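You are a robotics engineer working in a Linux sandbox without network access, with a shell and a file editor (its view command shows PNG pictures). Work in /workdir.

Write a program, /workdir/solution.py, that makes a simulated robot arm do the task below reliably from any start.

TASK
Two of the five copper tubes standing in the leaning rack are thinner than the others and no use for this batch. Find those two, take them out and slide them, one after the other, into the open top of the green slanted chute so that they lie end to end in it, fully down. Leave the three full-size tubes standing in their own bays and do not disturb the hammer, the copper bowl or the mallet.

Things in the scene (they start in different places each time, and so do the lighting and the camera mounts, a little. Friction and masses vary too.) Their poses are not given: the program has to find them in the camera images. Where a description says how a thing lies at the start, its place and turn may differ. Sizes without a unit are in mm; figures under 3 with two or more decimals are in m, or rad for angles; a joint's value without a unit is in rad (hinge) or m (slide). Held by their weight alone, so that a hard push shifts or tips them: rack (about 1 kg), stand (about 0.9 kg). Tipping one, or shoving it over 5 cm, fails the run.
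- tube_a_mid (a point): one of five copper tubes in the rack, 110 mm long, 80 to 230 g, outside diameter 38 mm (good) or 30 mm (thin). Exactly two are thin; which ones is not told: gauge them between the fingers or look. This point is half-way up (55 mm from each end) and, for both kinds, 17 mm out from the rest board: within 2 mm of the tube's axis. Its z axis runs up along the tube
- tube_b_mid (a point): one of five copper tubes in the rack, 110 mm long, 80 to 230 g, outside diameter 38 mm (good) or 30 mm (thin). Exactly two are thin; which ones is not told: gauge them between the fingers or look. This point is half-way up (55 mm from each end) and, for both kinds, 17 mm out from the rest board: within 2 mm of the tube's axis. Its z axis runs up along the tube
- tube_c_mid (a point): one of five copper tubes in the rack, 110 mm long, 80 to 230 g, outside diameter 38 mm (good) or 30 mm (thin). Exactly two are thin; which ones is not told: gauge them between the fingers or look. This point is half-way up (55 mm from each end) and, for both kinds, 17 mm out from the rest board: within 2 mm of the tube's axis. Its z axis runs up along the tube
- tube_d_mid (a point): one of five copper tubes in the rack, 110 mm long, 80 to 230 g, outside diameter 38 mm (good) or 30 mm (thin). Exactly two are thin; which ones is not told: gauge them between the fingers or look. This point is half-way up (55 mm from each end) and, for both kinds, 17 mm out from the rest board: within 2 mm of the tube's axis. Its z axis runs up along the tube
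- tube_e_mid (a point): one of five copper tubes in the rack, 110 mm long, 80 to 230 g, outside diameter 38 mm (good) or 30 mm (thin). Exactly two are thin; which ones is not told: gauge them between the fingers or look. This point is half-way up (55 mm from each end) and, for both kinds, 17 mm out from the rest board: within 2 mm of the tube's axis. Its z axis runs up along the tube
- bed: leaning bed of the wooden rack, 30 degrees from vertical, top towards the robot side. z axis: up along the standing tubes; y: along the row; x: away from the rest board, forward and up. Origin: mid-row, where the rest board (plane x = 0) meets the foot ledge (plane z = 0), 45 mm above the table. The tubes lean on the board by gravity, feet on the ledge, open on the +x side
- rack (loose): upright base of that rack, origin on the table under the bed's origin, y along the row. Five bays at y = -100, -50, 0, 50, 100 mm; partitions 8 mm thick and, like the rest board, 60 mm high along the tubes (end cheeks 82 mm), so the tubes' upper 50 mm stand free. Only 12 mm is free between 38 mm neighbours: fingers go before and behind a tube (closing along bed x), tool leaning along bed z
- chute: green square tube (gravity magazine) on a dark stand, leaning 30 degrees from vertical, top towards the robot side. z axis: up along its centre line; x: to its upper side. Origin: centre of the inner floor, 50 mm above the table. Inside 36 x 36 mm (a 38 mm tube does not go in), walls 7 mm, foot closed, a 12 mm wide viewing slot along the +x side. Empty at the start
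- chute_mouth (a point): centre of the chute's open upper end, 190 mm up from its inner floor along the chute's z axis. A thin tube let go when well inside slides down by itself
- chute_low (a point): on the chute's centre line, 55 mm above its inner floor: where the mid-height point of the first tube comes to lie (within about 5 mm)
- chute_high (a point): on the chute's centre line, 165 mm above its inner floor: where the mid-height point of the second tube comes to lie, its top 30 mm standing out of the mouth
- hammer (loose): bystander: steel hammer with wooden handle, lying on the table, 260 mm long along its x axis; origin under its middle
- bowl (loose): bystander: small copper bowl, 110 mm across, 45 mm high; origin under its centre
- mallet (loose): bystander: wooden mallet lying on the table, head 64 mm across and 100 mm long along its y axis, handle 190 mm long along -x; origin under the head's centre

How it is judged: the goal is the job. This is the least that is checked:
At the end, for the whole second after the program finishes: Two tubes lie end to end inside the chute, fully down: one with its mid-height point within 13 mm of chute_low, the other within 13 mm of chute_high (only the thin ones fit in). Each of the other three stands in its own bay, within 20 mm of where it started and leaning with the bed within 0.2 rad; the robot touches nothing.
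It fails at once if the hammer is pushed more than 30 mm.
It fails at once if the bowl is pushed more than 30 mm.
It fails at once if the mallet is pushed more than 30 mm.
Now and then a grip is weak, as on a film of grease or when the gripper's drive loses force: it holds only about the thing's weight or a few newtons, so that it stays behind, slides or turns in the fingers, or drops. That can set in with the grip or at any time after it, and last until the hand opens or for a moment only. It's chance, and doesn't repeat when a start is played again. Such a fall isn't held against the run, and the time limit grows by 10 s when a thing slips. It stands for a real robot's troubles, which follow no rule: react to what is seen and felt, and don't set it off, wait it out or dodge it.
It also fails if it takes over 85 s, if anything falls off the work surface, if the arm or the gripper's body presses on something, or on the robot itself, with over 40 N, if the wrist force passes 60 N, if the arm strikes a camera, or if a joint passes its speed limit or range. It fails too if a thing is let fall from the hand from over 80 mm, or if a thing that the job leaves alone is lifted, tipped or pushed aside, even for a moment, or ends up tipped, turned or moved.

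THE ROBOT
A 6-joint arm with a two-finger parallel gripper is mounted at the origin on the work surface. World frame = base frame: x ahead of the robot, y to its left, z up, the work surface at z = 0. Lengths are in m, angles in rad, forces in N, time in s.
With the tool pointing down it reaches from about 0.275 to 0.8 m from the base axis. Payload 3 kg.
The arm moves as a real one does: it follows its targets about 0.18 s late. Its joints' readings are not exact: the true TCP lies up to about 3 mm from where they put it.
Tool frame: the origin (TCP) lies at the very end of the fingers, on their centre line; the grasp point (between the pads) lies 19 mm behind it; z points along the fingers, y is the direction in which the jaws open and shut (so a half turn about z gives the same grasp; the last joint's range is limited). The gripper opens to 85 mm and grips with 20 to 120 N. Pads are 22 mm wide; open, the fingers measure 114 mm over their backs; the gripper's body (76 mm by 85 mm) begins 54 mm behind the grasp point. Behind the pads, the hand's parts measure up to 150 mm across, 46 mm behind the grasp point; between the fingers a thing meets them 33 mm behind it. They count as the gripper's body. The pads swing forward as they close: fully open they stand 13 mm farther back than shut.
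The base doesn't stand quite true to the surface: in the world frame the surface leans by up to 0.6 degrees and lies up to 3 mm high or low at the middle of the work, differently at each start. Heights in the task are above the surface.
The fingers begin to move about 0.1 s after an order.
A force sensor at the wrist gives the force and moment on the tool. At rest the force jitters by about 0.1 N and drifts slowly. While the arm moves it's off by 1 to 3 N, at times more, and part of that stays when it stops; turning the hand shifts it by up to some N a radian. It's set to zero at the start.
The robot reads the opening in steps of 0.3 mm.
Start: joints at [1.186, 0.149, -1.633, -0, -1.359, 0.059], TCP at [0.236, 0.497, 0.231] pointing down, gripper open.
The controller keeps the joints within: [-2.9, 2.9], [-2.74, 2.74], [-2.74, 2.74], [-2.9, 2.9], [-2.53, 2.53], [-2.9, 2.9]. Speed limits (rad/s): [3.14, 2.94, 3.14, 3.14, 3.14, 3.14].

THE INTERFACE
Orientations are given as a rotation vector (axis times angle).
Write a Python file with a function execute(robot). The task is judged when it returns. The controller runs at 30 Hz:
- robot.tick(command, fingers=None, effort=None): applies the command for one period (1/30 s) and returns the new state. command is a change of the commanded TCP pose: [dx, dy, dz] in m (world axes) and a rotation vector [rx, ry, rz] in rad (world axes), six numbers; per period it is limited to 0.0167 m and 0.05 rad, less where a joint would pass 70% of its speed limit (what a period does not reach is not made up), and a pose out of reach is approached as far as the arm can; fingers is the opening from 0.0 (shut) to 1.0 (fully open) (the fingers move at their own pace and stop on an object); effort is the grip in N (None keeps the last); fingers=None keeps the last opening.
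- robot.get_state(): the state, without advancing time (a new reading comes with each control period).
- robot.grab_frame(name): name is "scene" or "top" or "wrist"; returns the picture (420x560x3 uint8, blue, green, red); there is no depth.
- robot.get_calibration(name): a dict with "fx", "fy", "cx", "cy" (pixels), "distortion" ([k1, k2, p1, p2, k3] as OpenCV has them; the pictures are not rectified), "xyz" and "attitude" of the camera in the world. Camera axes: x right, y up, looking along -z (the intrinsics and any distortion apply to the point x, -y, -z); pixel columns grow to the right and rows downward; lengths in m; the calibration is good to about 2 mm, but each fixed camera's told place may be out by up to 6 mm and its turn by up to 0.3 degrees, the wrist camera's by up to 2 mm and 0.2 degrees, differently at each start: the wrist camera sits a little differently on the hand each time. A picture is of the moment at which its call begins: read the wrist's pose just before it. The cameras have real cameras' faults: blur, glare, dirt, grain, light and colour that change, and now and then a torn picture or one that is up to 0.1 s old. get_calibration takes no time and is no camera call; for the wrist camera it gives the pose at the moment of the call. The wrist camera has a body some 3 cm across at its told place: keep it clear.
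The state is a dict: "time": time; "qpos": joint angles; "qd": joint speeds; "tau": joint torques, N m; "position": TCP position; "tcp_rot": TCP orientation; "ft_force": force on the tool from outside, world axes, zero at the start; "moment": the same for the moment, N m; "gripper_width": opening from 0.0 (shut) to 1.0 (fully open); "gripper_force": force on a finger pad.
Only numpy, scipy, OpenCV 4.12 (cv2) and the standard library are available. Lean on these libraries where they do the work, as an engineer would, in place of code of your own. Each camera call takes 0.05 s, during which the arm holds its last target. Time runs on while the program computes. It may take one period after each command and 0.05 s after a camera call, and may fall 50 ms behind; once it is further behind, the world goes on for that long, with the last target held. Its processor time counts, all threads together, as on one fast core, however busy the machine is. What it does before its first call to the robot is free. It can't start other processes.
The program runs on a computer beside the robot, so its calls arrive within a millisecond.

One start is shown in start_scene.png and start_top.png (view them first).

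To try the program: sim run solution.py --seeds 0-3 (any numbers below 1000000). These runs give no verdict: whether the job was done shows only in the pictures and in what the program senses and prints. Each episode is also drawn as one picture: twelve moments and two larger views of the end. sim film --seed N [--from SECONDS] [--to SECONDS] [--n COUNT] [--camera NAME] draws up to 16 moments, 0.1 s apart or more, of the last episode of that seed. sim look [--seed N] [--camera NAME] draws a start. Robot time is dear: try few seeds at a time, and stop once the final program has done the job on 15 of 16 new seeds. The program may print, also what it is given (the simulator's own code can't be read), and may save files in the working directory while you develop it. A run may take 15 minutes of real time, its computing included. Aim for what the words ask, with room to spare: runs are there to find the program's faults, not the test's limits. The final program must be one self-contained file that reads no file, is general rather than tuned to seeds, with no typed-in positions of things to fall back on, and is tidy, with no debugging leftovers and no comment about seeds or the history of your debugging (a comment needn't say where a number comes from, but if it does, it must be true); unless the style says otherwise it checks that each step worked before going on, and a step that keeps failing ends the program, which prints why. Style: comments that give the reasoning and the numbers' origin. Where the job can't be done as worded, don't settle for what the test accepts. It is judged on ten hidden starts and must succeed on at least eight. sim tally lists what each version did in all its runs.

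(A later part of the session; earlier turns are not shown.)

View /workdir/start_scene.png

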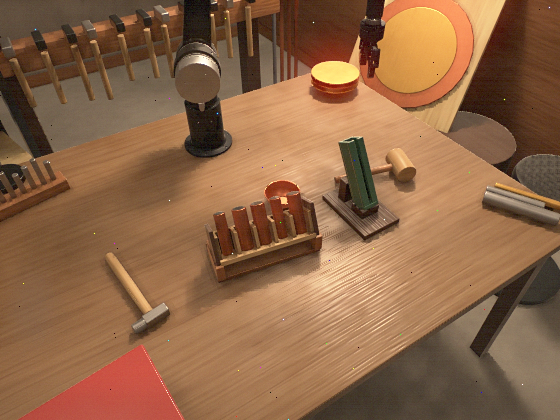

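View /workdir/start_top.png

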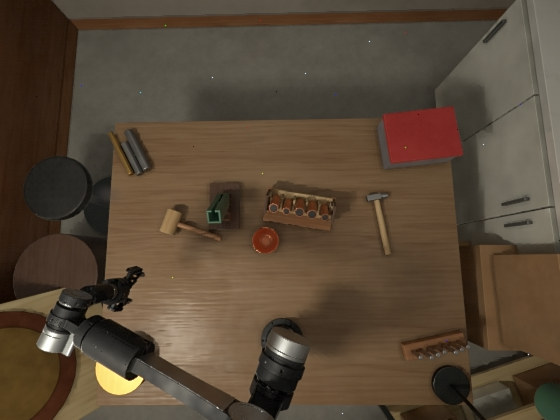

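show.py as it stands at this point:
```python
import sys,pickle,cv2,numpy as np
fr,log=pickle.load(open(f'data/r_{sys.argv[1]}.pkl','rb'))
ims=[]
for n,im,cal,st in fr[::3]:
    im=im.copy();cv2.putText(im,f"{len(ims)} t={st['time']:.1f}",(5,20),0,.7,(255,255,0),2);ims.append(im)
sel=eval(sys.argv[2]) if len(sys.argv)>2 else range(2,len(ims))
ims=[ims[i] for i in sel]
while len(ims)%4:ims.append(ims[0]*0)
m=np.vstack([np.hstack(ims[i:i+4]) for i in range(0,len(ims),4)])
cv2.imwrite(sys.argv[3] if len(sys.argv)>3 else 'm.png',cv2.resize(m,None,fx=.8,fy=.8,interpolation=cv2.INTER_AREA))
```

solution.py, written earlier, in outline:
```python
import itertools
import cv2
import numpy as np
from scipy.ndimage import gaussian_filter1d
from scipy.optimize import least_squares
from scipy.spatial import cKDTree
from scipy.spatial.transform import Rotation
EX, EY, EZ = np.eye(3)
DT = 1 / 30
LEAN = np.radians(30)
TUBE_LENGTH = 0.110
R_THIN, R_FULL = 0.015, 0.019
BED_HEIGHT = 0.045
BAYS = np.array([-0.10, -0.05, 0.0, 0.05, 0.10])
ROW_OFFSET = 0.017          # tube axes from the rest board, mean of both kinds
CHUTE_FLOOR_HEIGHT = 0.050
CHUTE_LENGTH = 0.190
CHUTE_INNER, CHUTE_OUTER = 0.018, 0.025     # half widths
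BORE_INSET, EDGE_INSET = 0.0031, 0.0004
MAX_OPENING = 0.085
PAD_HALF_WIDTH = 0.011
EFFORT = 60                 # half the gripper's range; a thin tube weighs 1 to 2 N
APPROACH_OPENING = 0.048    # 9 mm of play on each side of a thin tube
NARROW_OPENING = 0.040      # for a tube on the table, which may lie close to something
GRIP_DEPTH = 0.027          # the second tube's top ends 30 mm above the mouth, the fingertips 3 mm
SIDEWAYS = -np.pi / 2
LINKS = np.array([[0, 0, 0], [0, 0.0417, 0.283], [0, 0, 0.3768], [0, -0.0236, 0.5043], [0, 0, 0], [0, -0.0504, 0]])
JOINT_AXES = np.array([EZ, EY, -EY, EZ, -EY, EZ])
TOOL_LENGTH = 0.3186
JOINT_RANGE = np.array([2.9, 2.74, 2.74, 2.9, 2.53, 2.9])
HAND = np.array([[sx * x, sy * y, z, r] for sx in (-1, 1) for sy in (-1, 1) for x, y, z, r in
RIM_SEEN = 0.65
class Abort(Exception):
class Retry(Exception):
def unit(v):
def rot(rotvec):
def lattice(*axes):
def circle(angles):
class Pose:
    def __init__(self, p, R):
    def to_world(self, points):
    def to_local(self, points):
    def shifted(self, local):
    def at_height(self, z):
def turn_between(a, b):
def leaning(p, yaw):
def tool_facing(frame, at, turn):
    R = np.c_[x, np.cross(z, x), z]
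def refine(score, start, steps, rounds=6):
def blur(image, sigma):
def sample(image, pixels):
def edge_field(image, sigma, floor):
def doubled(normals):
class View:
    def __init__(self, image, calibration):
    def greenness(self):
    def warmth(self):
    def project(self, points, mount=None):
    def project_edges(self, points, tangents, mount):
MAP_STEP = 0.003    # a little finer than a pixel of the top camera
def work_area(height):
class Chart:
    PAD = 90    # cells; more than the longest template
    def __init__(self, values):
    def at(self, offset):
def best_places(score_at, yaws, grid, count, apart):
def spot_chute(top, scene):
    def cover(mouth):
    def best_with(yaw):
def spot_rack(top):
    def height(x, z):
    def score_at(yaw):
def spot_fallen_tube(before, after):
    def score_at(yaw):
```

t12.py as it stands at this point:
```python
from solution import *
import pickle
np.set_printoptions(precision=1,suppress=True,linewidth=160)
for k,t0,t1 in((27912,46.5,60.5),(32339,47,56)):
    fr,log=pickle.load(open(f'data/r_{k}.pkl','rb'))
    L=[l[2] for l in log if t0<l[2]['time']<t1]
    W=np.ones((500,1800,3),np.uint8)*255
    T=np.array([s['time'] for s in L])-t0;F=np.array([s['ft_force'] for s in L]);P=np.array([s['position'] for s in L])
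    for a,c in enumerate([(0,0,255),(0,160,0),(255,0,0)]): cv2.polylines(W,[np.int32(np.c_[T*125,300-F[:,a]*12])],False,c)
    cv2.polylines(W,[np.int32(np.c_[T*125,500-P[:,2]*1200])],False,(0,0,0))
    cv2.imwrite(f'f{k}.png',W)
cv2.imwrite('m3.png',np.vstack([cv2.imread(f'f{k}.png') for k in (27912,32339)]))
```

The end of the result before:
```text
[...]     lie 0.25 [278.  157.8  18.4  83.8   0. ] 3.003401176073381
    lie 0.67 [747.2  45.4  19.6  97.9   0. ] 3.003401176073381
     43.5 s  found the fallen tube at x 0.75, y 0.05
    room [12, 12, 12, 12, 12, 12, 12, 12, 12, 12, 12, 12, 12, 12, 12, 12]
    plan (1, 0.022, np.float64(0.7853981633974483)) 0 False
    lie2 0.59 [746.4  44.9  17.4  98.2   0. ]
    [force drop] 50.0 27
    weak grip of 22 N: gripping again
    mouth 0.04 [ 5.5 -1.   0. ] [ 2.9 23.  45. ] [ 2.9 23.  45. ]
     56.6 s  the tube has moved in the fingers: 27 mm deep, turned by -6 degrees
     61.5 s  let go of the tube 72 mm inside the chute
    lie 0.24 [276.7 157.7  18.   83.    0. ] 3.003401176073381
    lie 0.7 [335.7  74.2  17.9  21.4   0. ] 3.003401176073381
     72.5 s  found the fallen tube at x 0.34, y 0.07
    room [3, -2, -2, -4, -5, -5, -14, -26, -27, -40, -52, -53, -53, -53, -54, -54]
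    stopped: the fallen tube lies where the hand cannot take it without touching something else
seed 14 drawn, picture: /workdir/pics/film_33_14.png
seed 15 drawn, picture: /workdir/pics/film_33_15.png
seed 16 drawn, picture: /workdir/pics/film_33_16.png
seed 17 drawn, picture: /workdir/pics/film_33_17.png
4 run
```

```bash
cd /workdir; python3 show.py 68381 "range(-12,0)"; python3 show.py 67676 "range(-20,-4)" m2.png;  python3 show.py 31551 "range(-16,0)" m3.png
```

View /workdir/m.png

View /workdir/m2.png

View /workdir/m3.png

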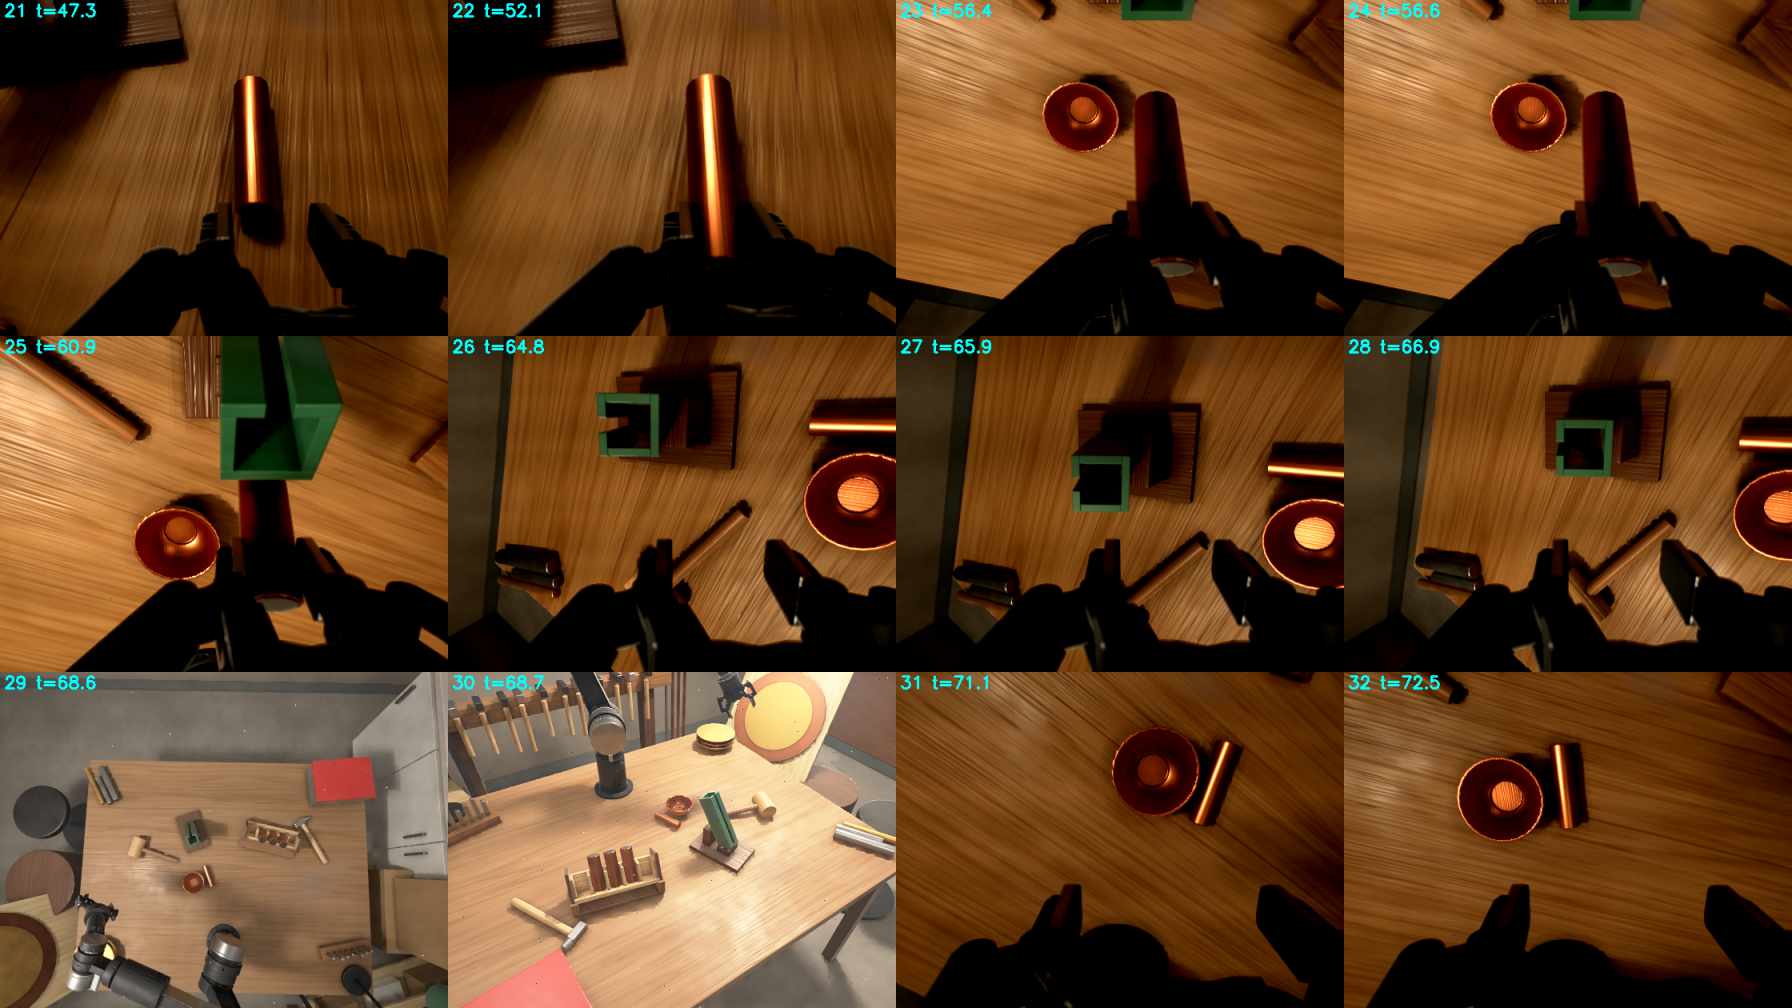

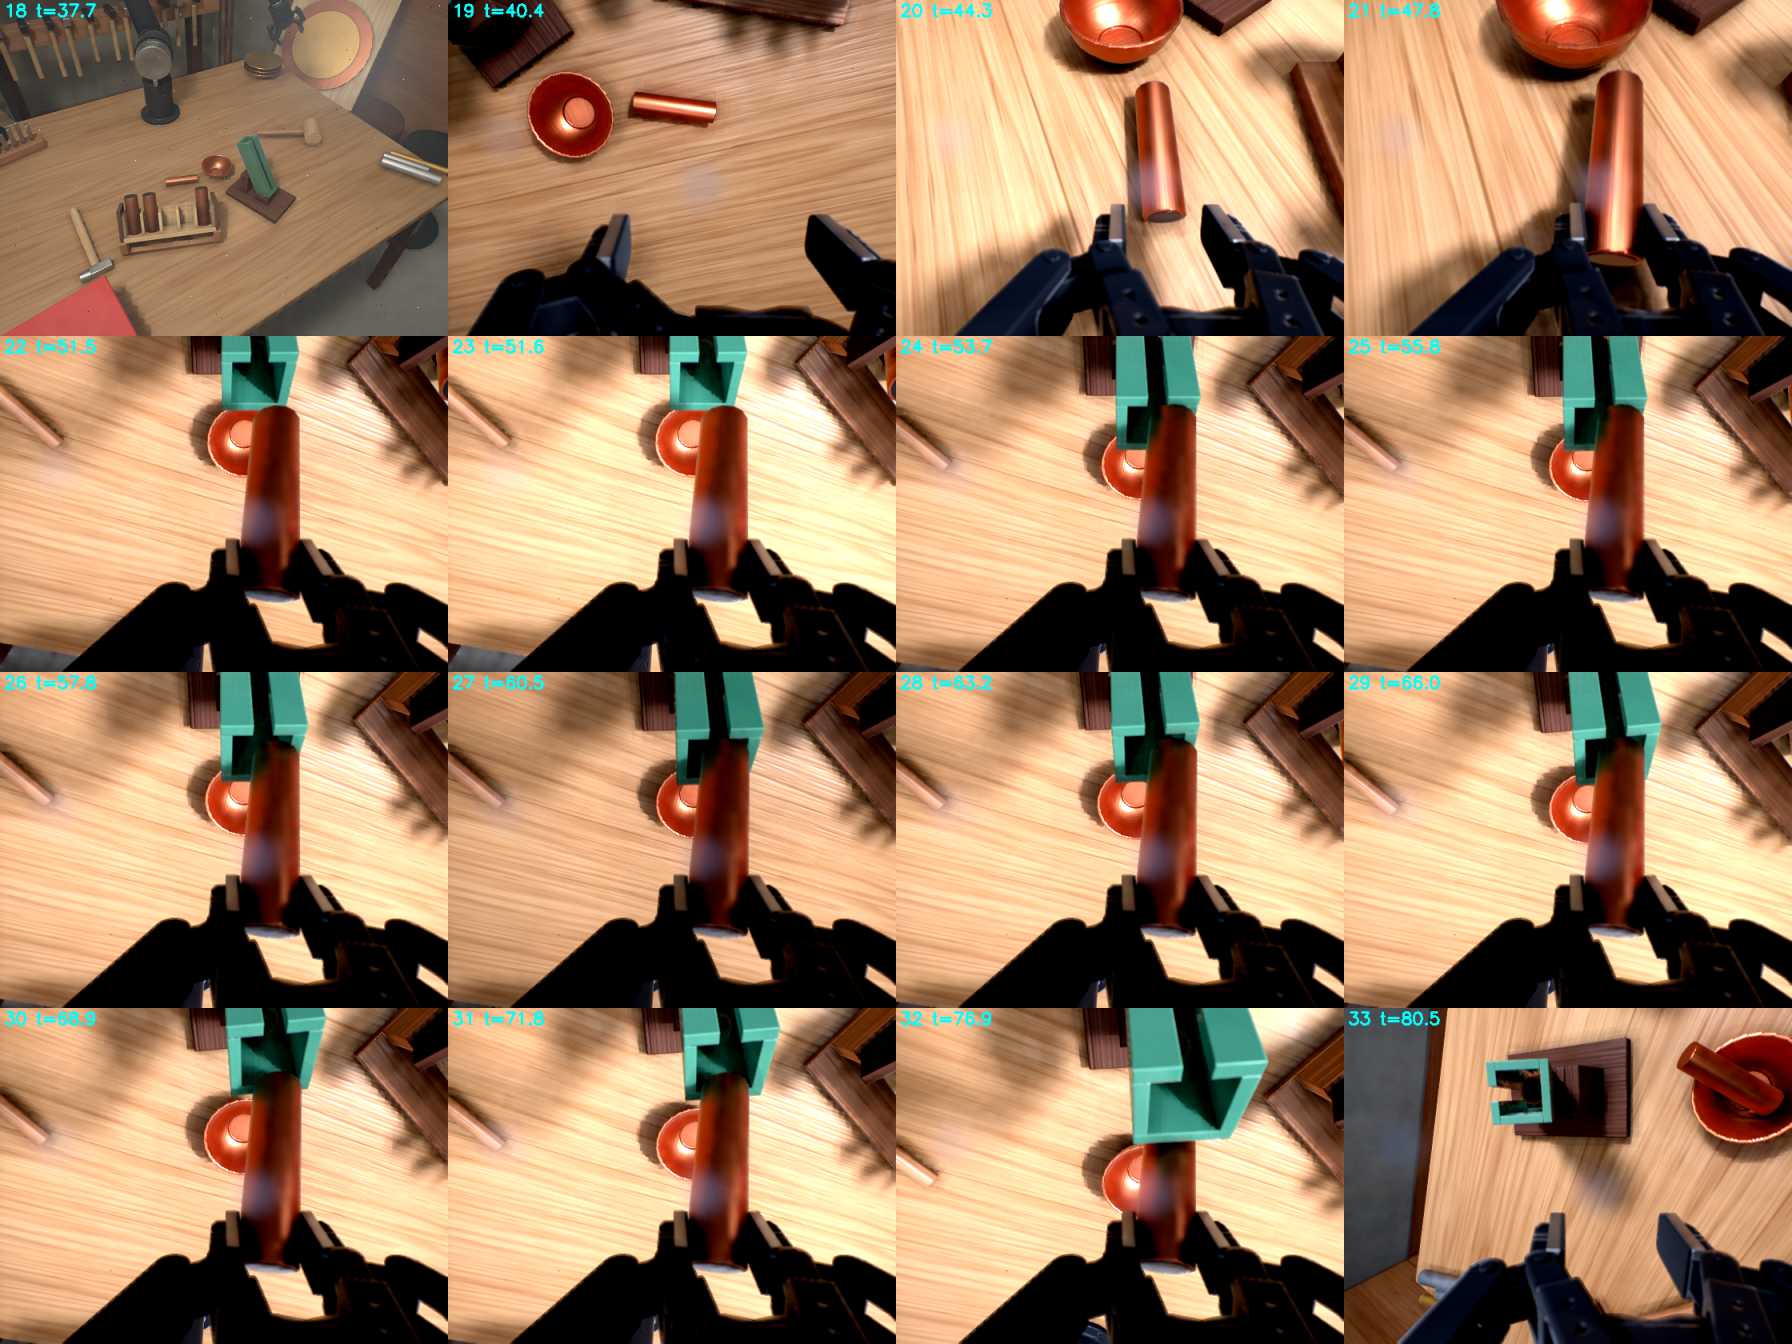

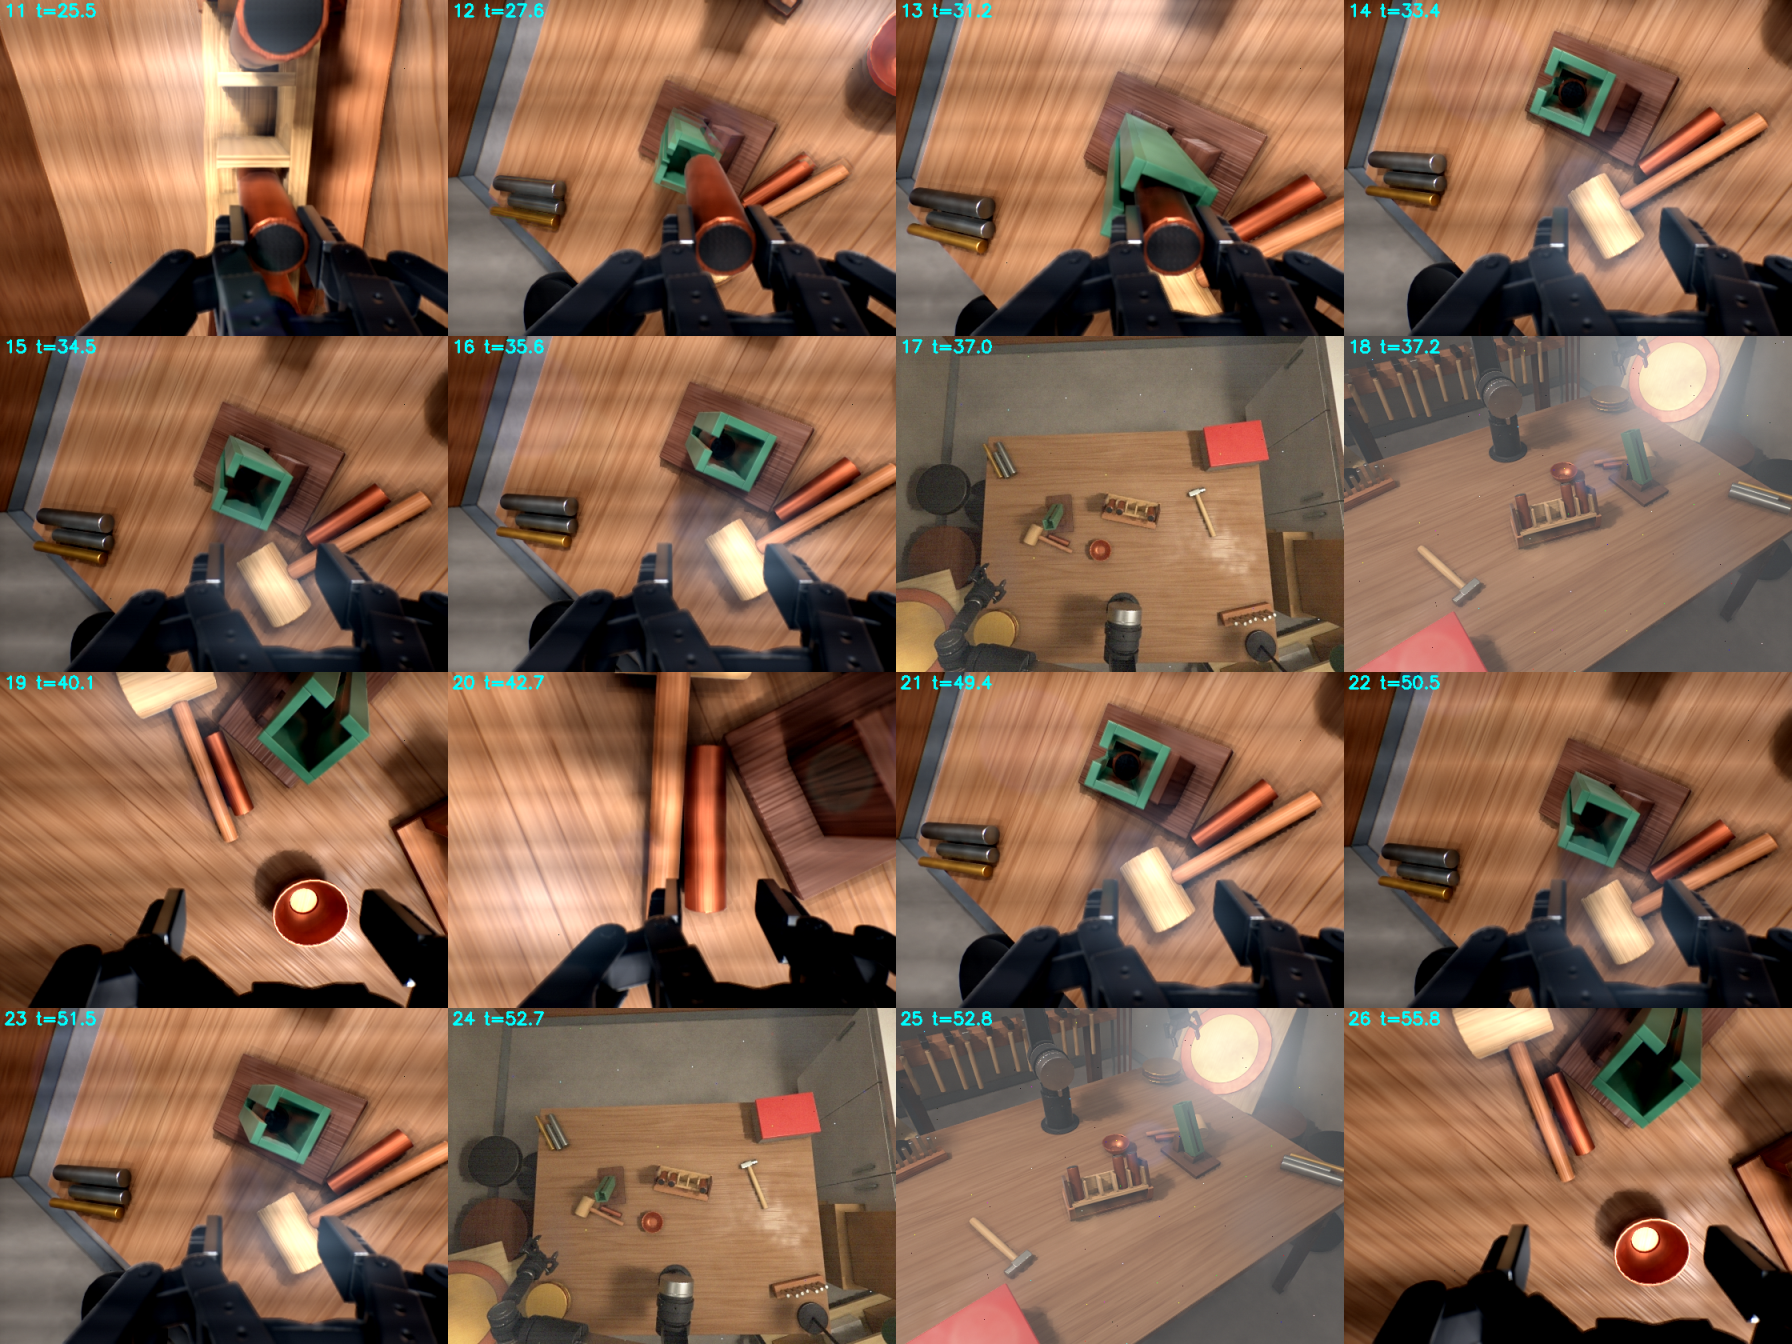

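```bash
cd /workdir; cat > t12.py <<'E'
from solution import *
import pickle
np.set_printoptions(precision=1,suppress=True,linewidth=160)
K=((68381,44,58),(67676,44,58),(31551,36,50))
for k,t0,t1 in K:
    fr,log=pickle.load(open(f'data/r_{k}.pkl','rb'))
    L=[l[2] for l in log if t0<l[2]['time']<t1]
    W=np.ones((450,1800,3),np.uint8)*255
    T=np.array([s['time'] for s in L])-t0;F=np.array([s['ft_force'] for s in L]);P=np.array([s['position'] for s in L])
    for a,c in enumerate([(0,0,255),(0,160,0),(255,0,0)]): cv2.polylines(W,[np.int32(np.c_[T*125,300-F[:,a]*10])],False,c)
    cv2.polylines(W,[np.int32(np.c_[T*125,450-P[:,2]*1100])],False,(0,0,0))
    for t in range(t1-t0):cv2.putText(W,str(t+t0),(t*125,440),0,.5,0)
    cv2.imwrite(f'f{k}.png',W)
cv2.imwrite('m3.png',np.vstack([cv2.imread(f'f{k[0]}.png') for k in K]))
for k in (31551,68636,68381):
    fr,log=pickle.load(open(f'data/r_{k}.pkl','rb'))
    V=[View(f[1],f[2]) for f in fr[::3]]
    c=spot_chute(V[0],V[1]);S=Survey();ch=None
    for v in V[2:5]:
        g=ch.frame() if ch else c
        sc,m=max((match_rim(v,Pose(g.p,rot(y*EZ)@g.R),mouth_pattern(),.025,S.mount) for y in ([0] if ch else np.radians(np.arange(-16,17,4)))),key=lambda m:m[0])
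        ch=ch or Chute(m);S.add(ch,v,offset=m.p-ch.frame().p);print(k,round(sc,2),S.mount*1e3,ch.values*1e3)
    for i,v in enumerate(V):
        if i>1 and fr[3*i][0]=='wrist':
            sc,m=match_rim(v,ch.frame(),mouth_pattern(),.04,S.mount)
            if sc>.65:print('    ',i,round(fr[3*i][3]['time'],1),round(sc,2),ch.frame().to_local(m.p)*1e3)
E
python3 t12.py
```

View /workdir/m3.png

```text
31551 0.95 [ 0.2  0.2 -0.4 -0.2  0.2 -0. ] [  3.8  -1.3  -2.9   0.6   0.1 -23.2]
31551 0.97 [ 0.4 -1.  -0.7  0.3  0.4 -0. ] [  2.9   0.3  -2.4   1.6   0.9 -19.7]
31551 0.96 [ 0.2 -1.6 -1.   0.2  1.3 -3.4] [  3.1   1.1  -2.4   0.5  -0.8 -17.7]
     2 2.6 0.97 [-1. -0.  0.]
     3 5.1 0.97 [ 0.5 -1.  -0. ]
     4 7.4 0.96 [0. 0. 0.]
     8 17.6 0.81 [ 3.5 -0.5 -0. ]
     9 19.9 0.96 [ 2.  -0.5 -0. ]
     14 33.4 0.97 [ 2.  -0.5 -0. ]
     15 34.5 0.96 [ 3.  -0.5 -0. ]
     16 35.6 0.92 [ 2.5 -0.  -0. ]
     19 40.1 0.97 [ 4.5 -1.   0. ]
     21 49.4 0.96 [ 2.  -0.5 -0. ]
     22 50.5 0.96 [ 3.  -0.5 -0. ]
     23 51.5 0.93 [ 2.5 -0.  -0. ]
     26 55.8 0.96 [ 5.  -0.5  0. ]
68636 0.98 [ 0.   0.  -0.1 -0.1  0.1 -0. ] [-0.1 -0.2 -0.6  0.4  0.3  4.9]
68636 0.79 [-0.3 -0.6 -0.2  0.1 -0.1 -0. ] [-1.2  0.6 -0.1  1.5  0.5  9.8]
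68636 0.92 [-0.5 -1.5 -0.3  0.2  0.7 -3.6] [-0.9  1.6  0.2  0.6 -0.6 16.6]
     2 3.4 0.98 [-0.5  0.   0. ]
     3 5.8 0.79 [ 1.  -1.5 -0. ]
     4 8.1 0.92 [1.  0.5 0. ]
     8 18.6 0.76 [ 2.5 -0.5  0. ]
     9 21.1 0.84 [2. 0. 0.]
     14 34.1 0.85 [2. 0. 0.]
     15 35.2 0.88 [ 2.5  0.  -0. ]
     16 36.4 0.87 [ 2.   0.5 -0. ]
     23 52.1 0.69 [4. 0. 0.]
     24 52.2 0.71 [ 4.5 -0.  -0. ]
     26 59.9 0.73 [1.5 0.  0. ]
68381 0.95 [-0.2 -0.1  0.4  0.1 -0.2  0. ] [-3.4  0.4  3.2 -0.1 -0.3 34. ]
68381 0.98 [ 0.1  0.6  0.7 -0.5  0.  -0. ] [-3.1 -0.3  3.8  0.   0.3 32.8]
68381 0.98 [ 0.1 -0.1  0.7 -0.3  0.7 -3.6] [-2.6  0.4  3.6 -1.2 -0.6 37.5]
     2 3.7 0.98 [-0.5  0.5  0. ]
     3 6.2 0.98 [ 0.  -0.5  0. ]
     4 8.5 0.98 [0.5 0.  0. ]
     10 24.8 0.98 [-0.5  0.5  0. ]
     14 34.8 0.72 [30.5  0.  -0. ]
     15 35.8 0.69 [32.5 -4.  -0. ]
     16 36.9 0.72 [34.5 -1.5  0. ]
```

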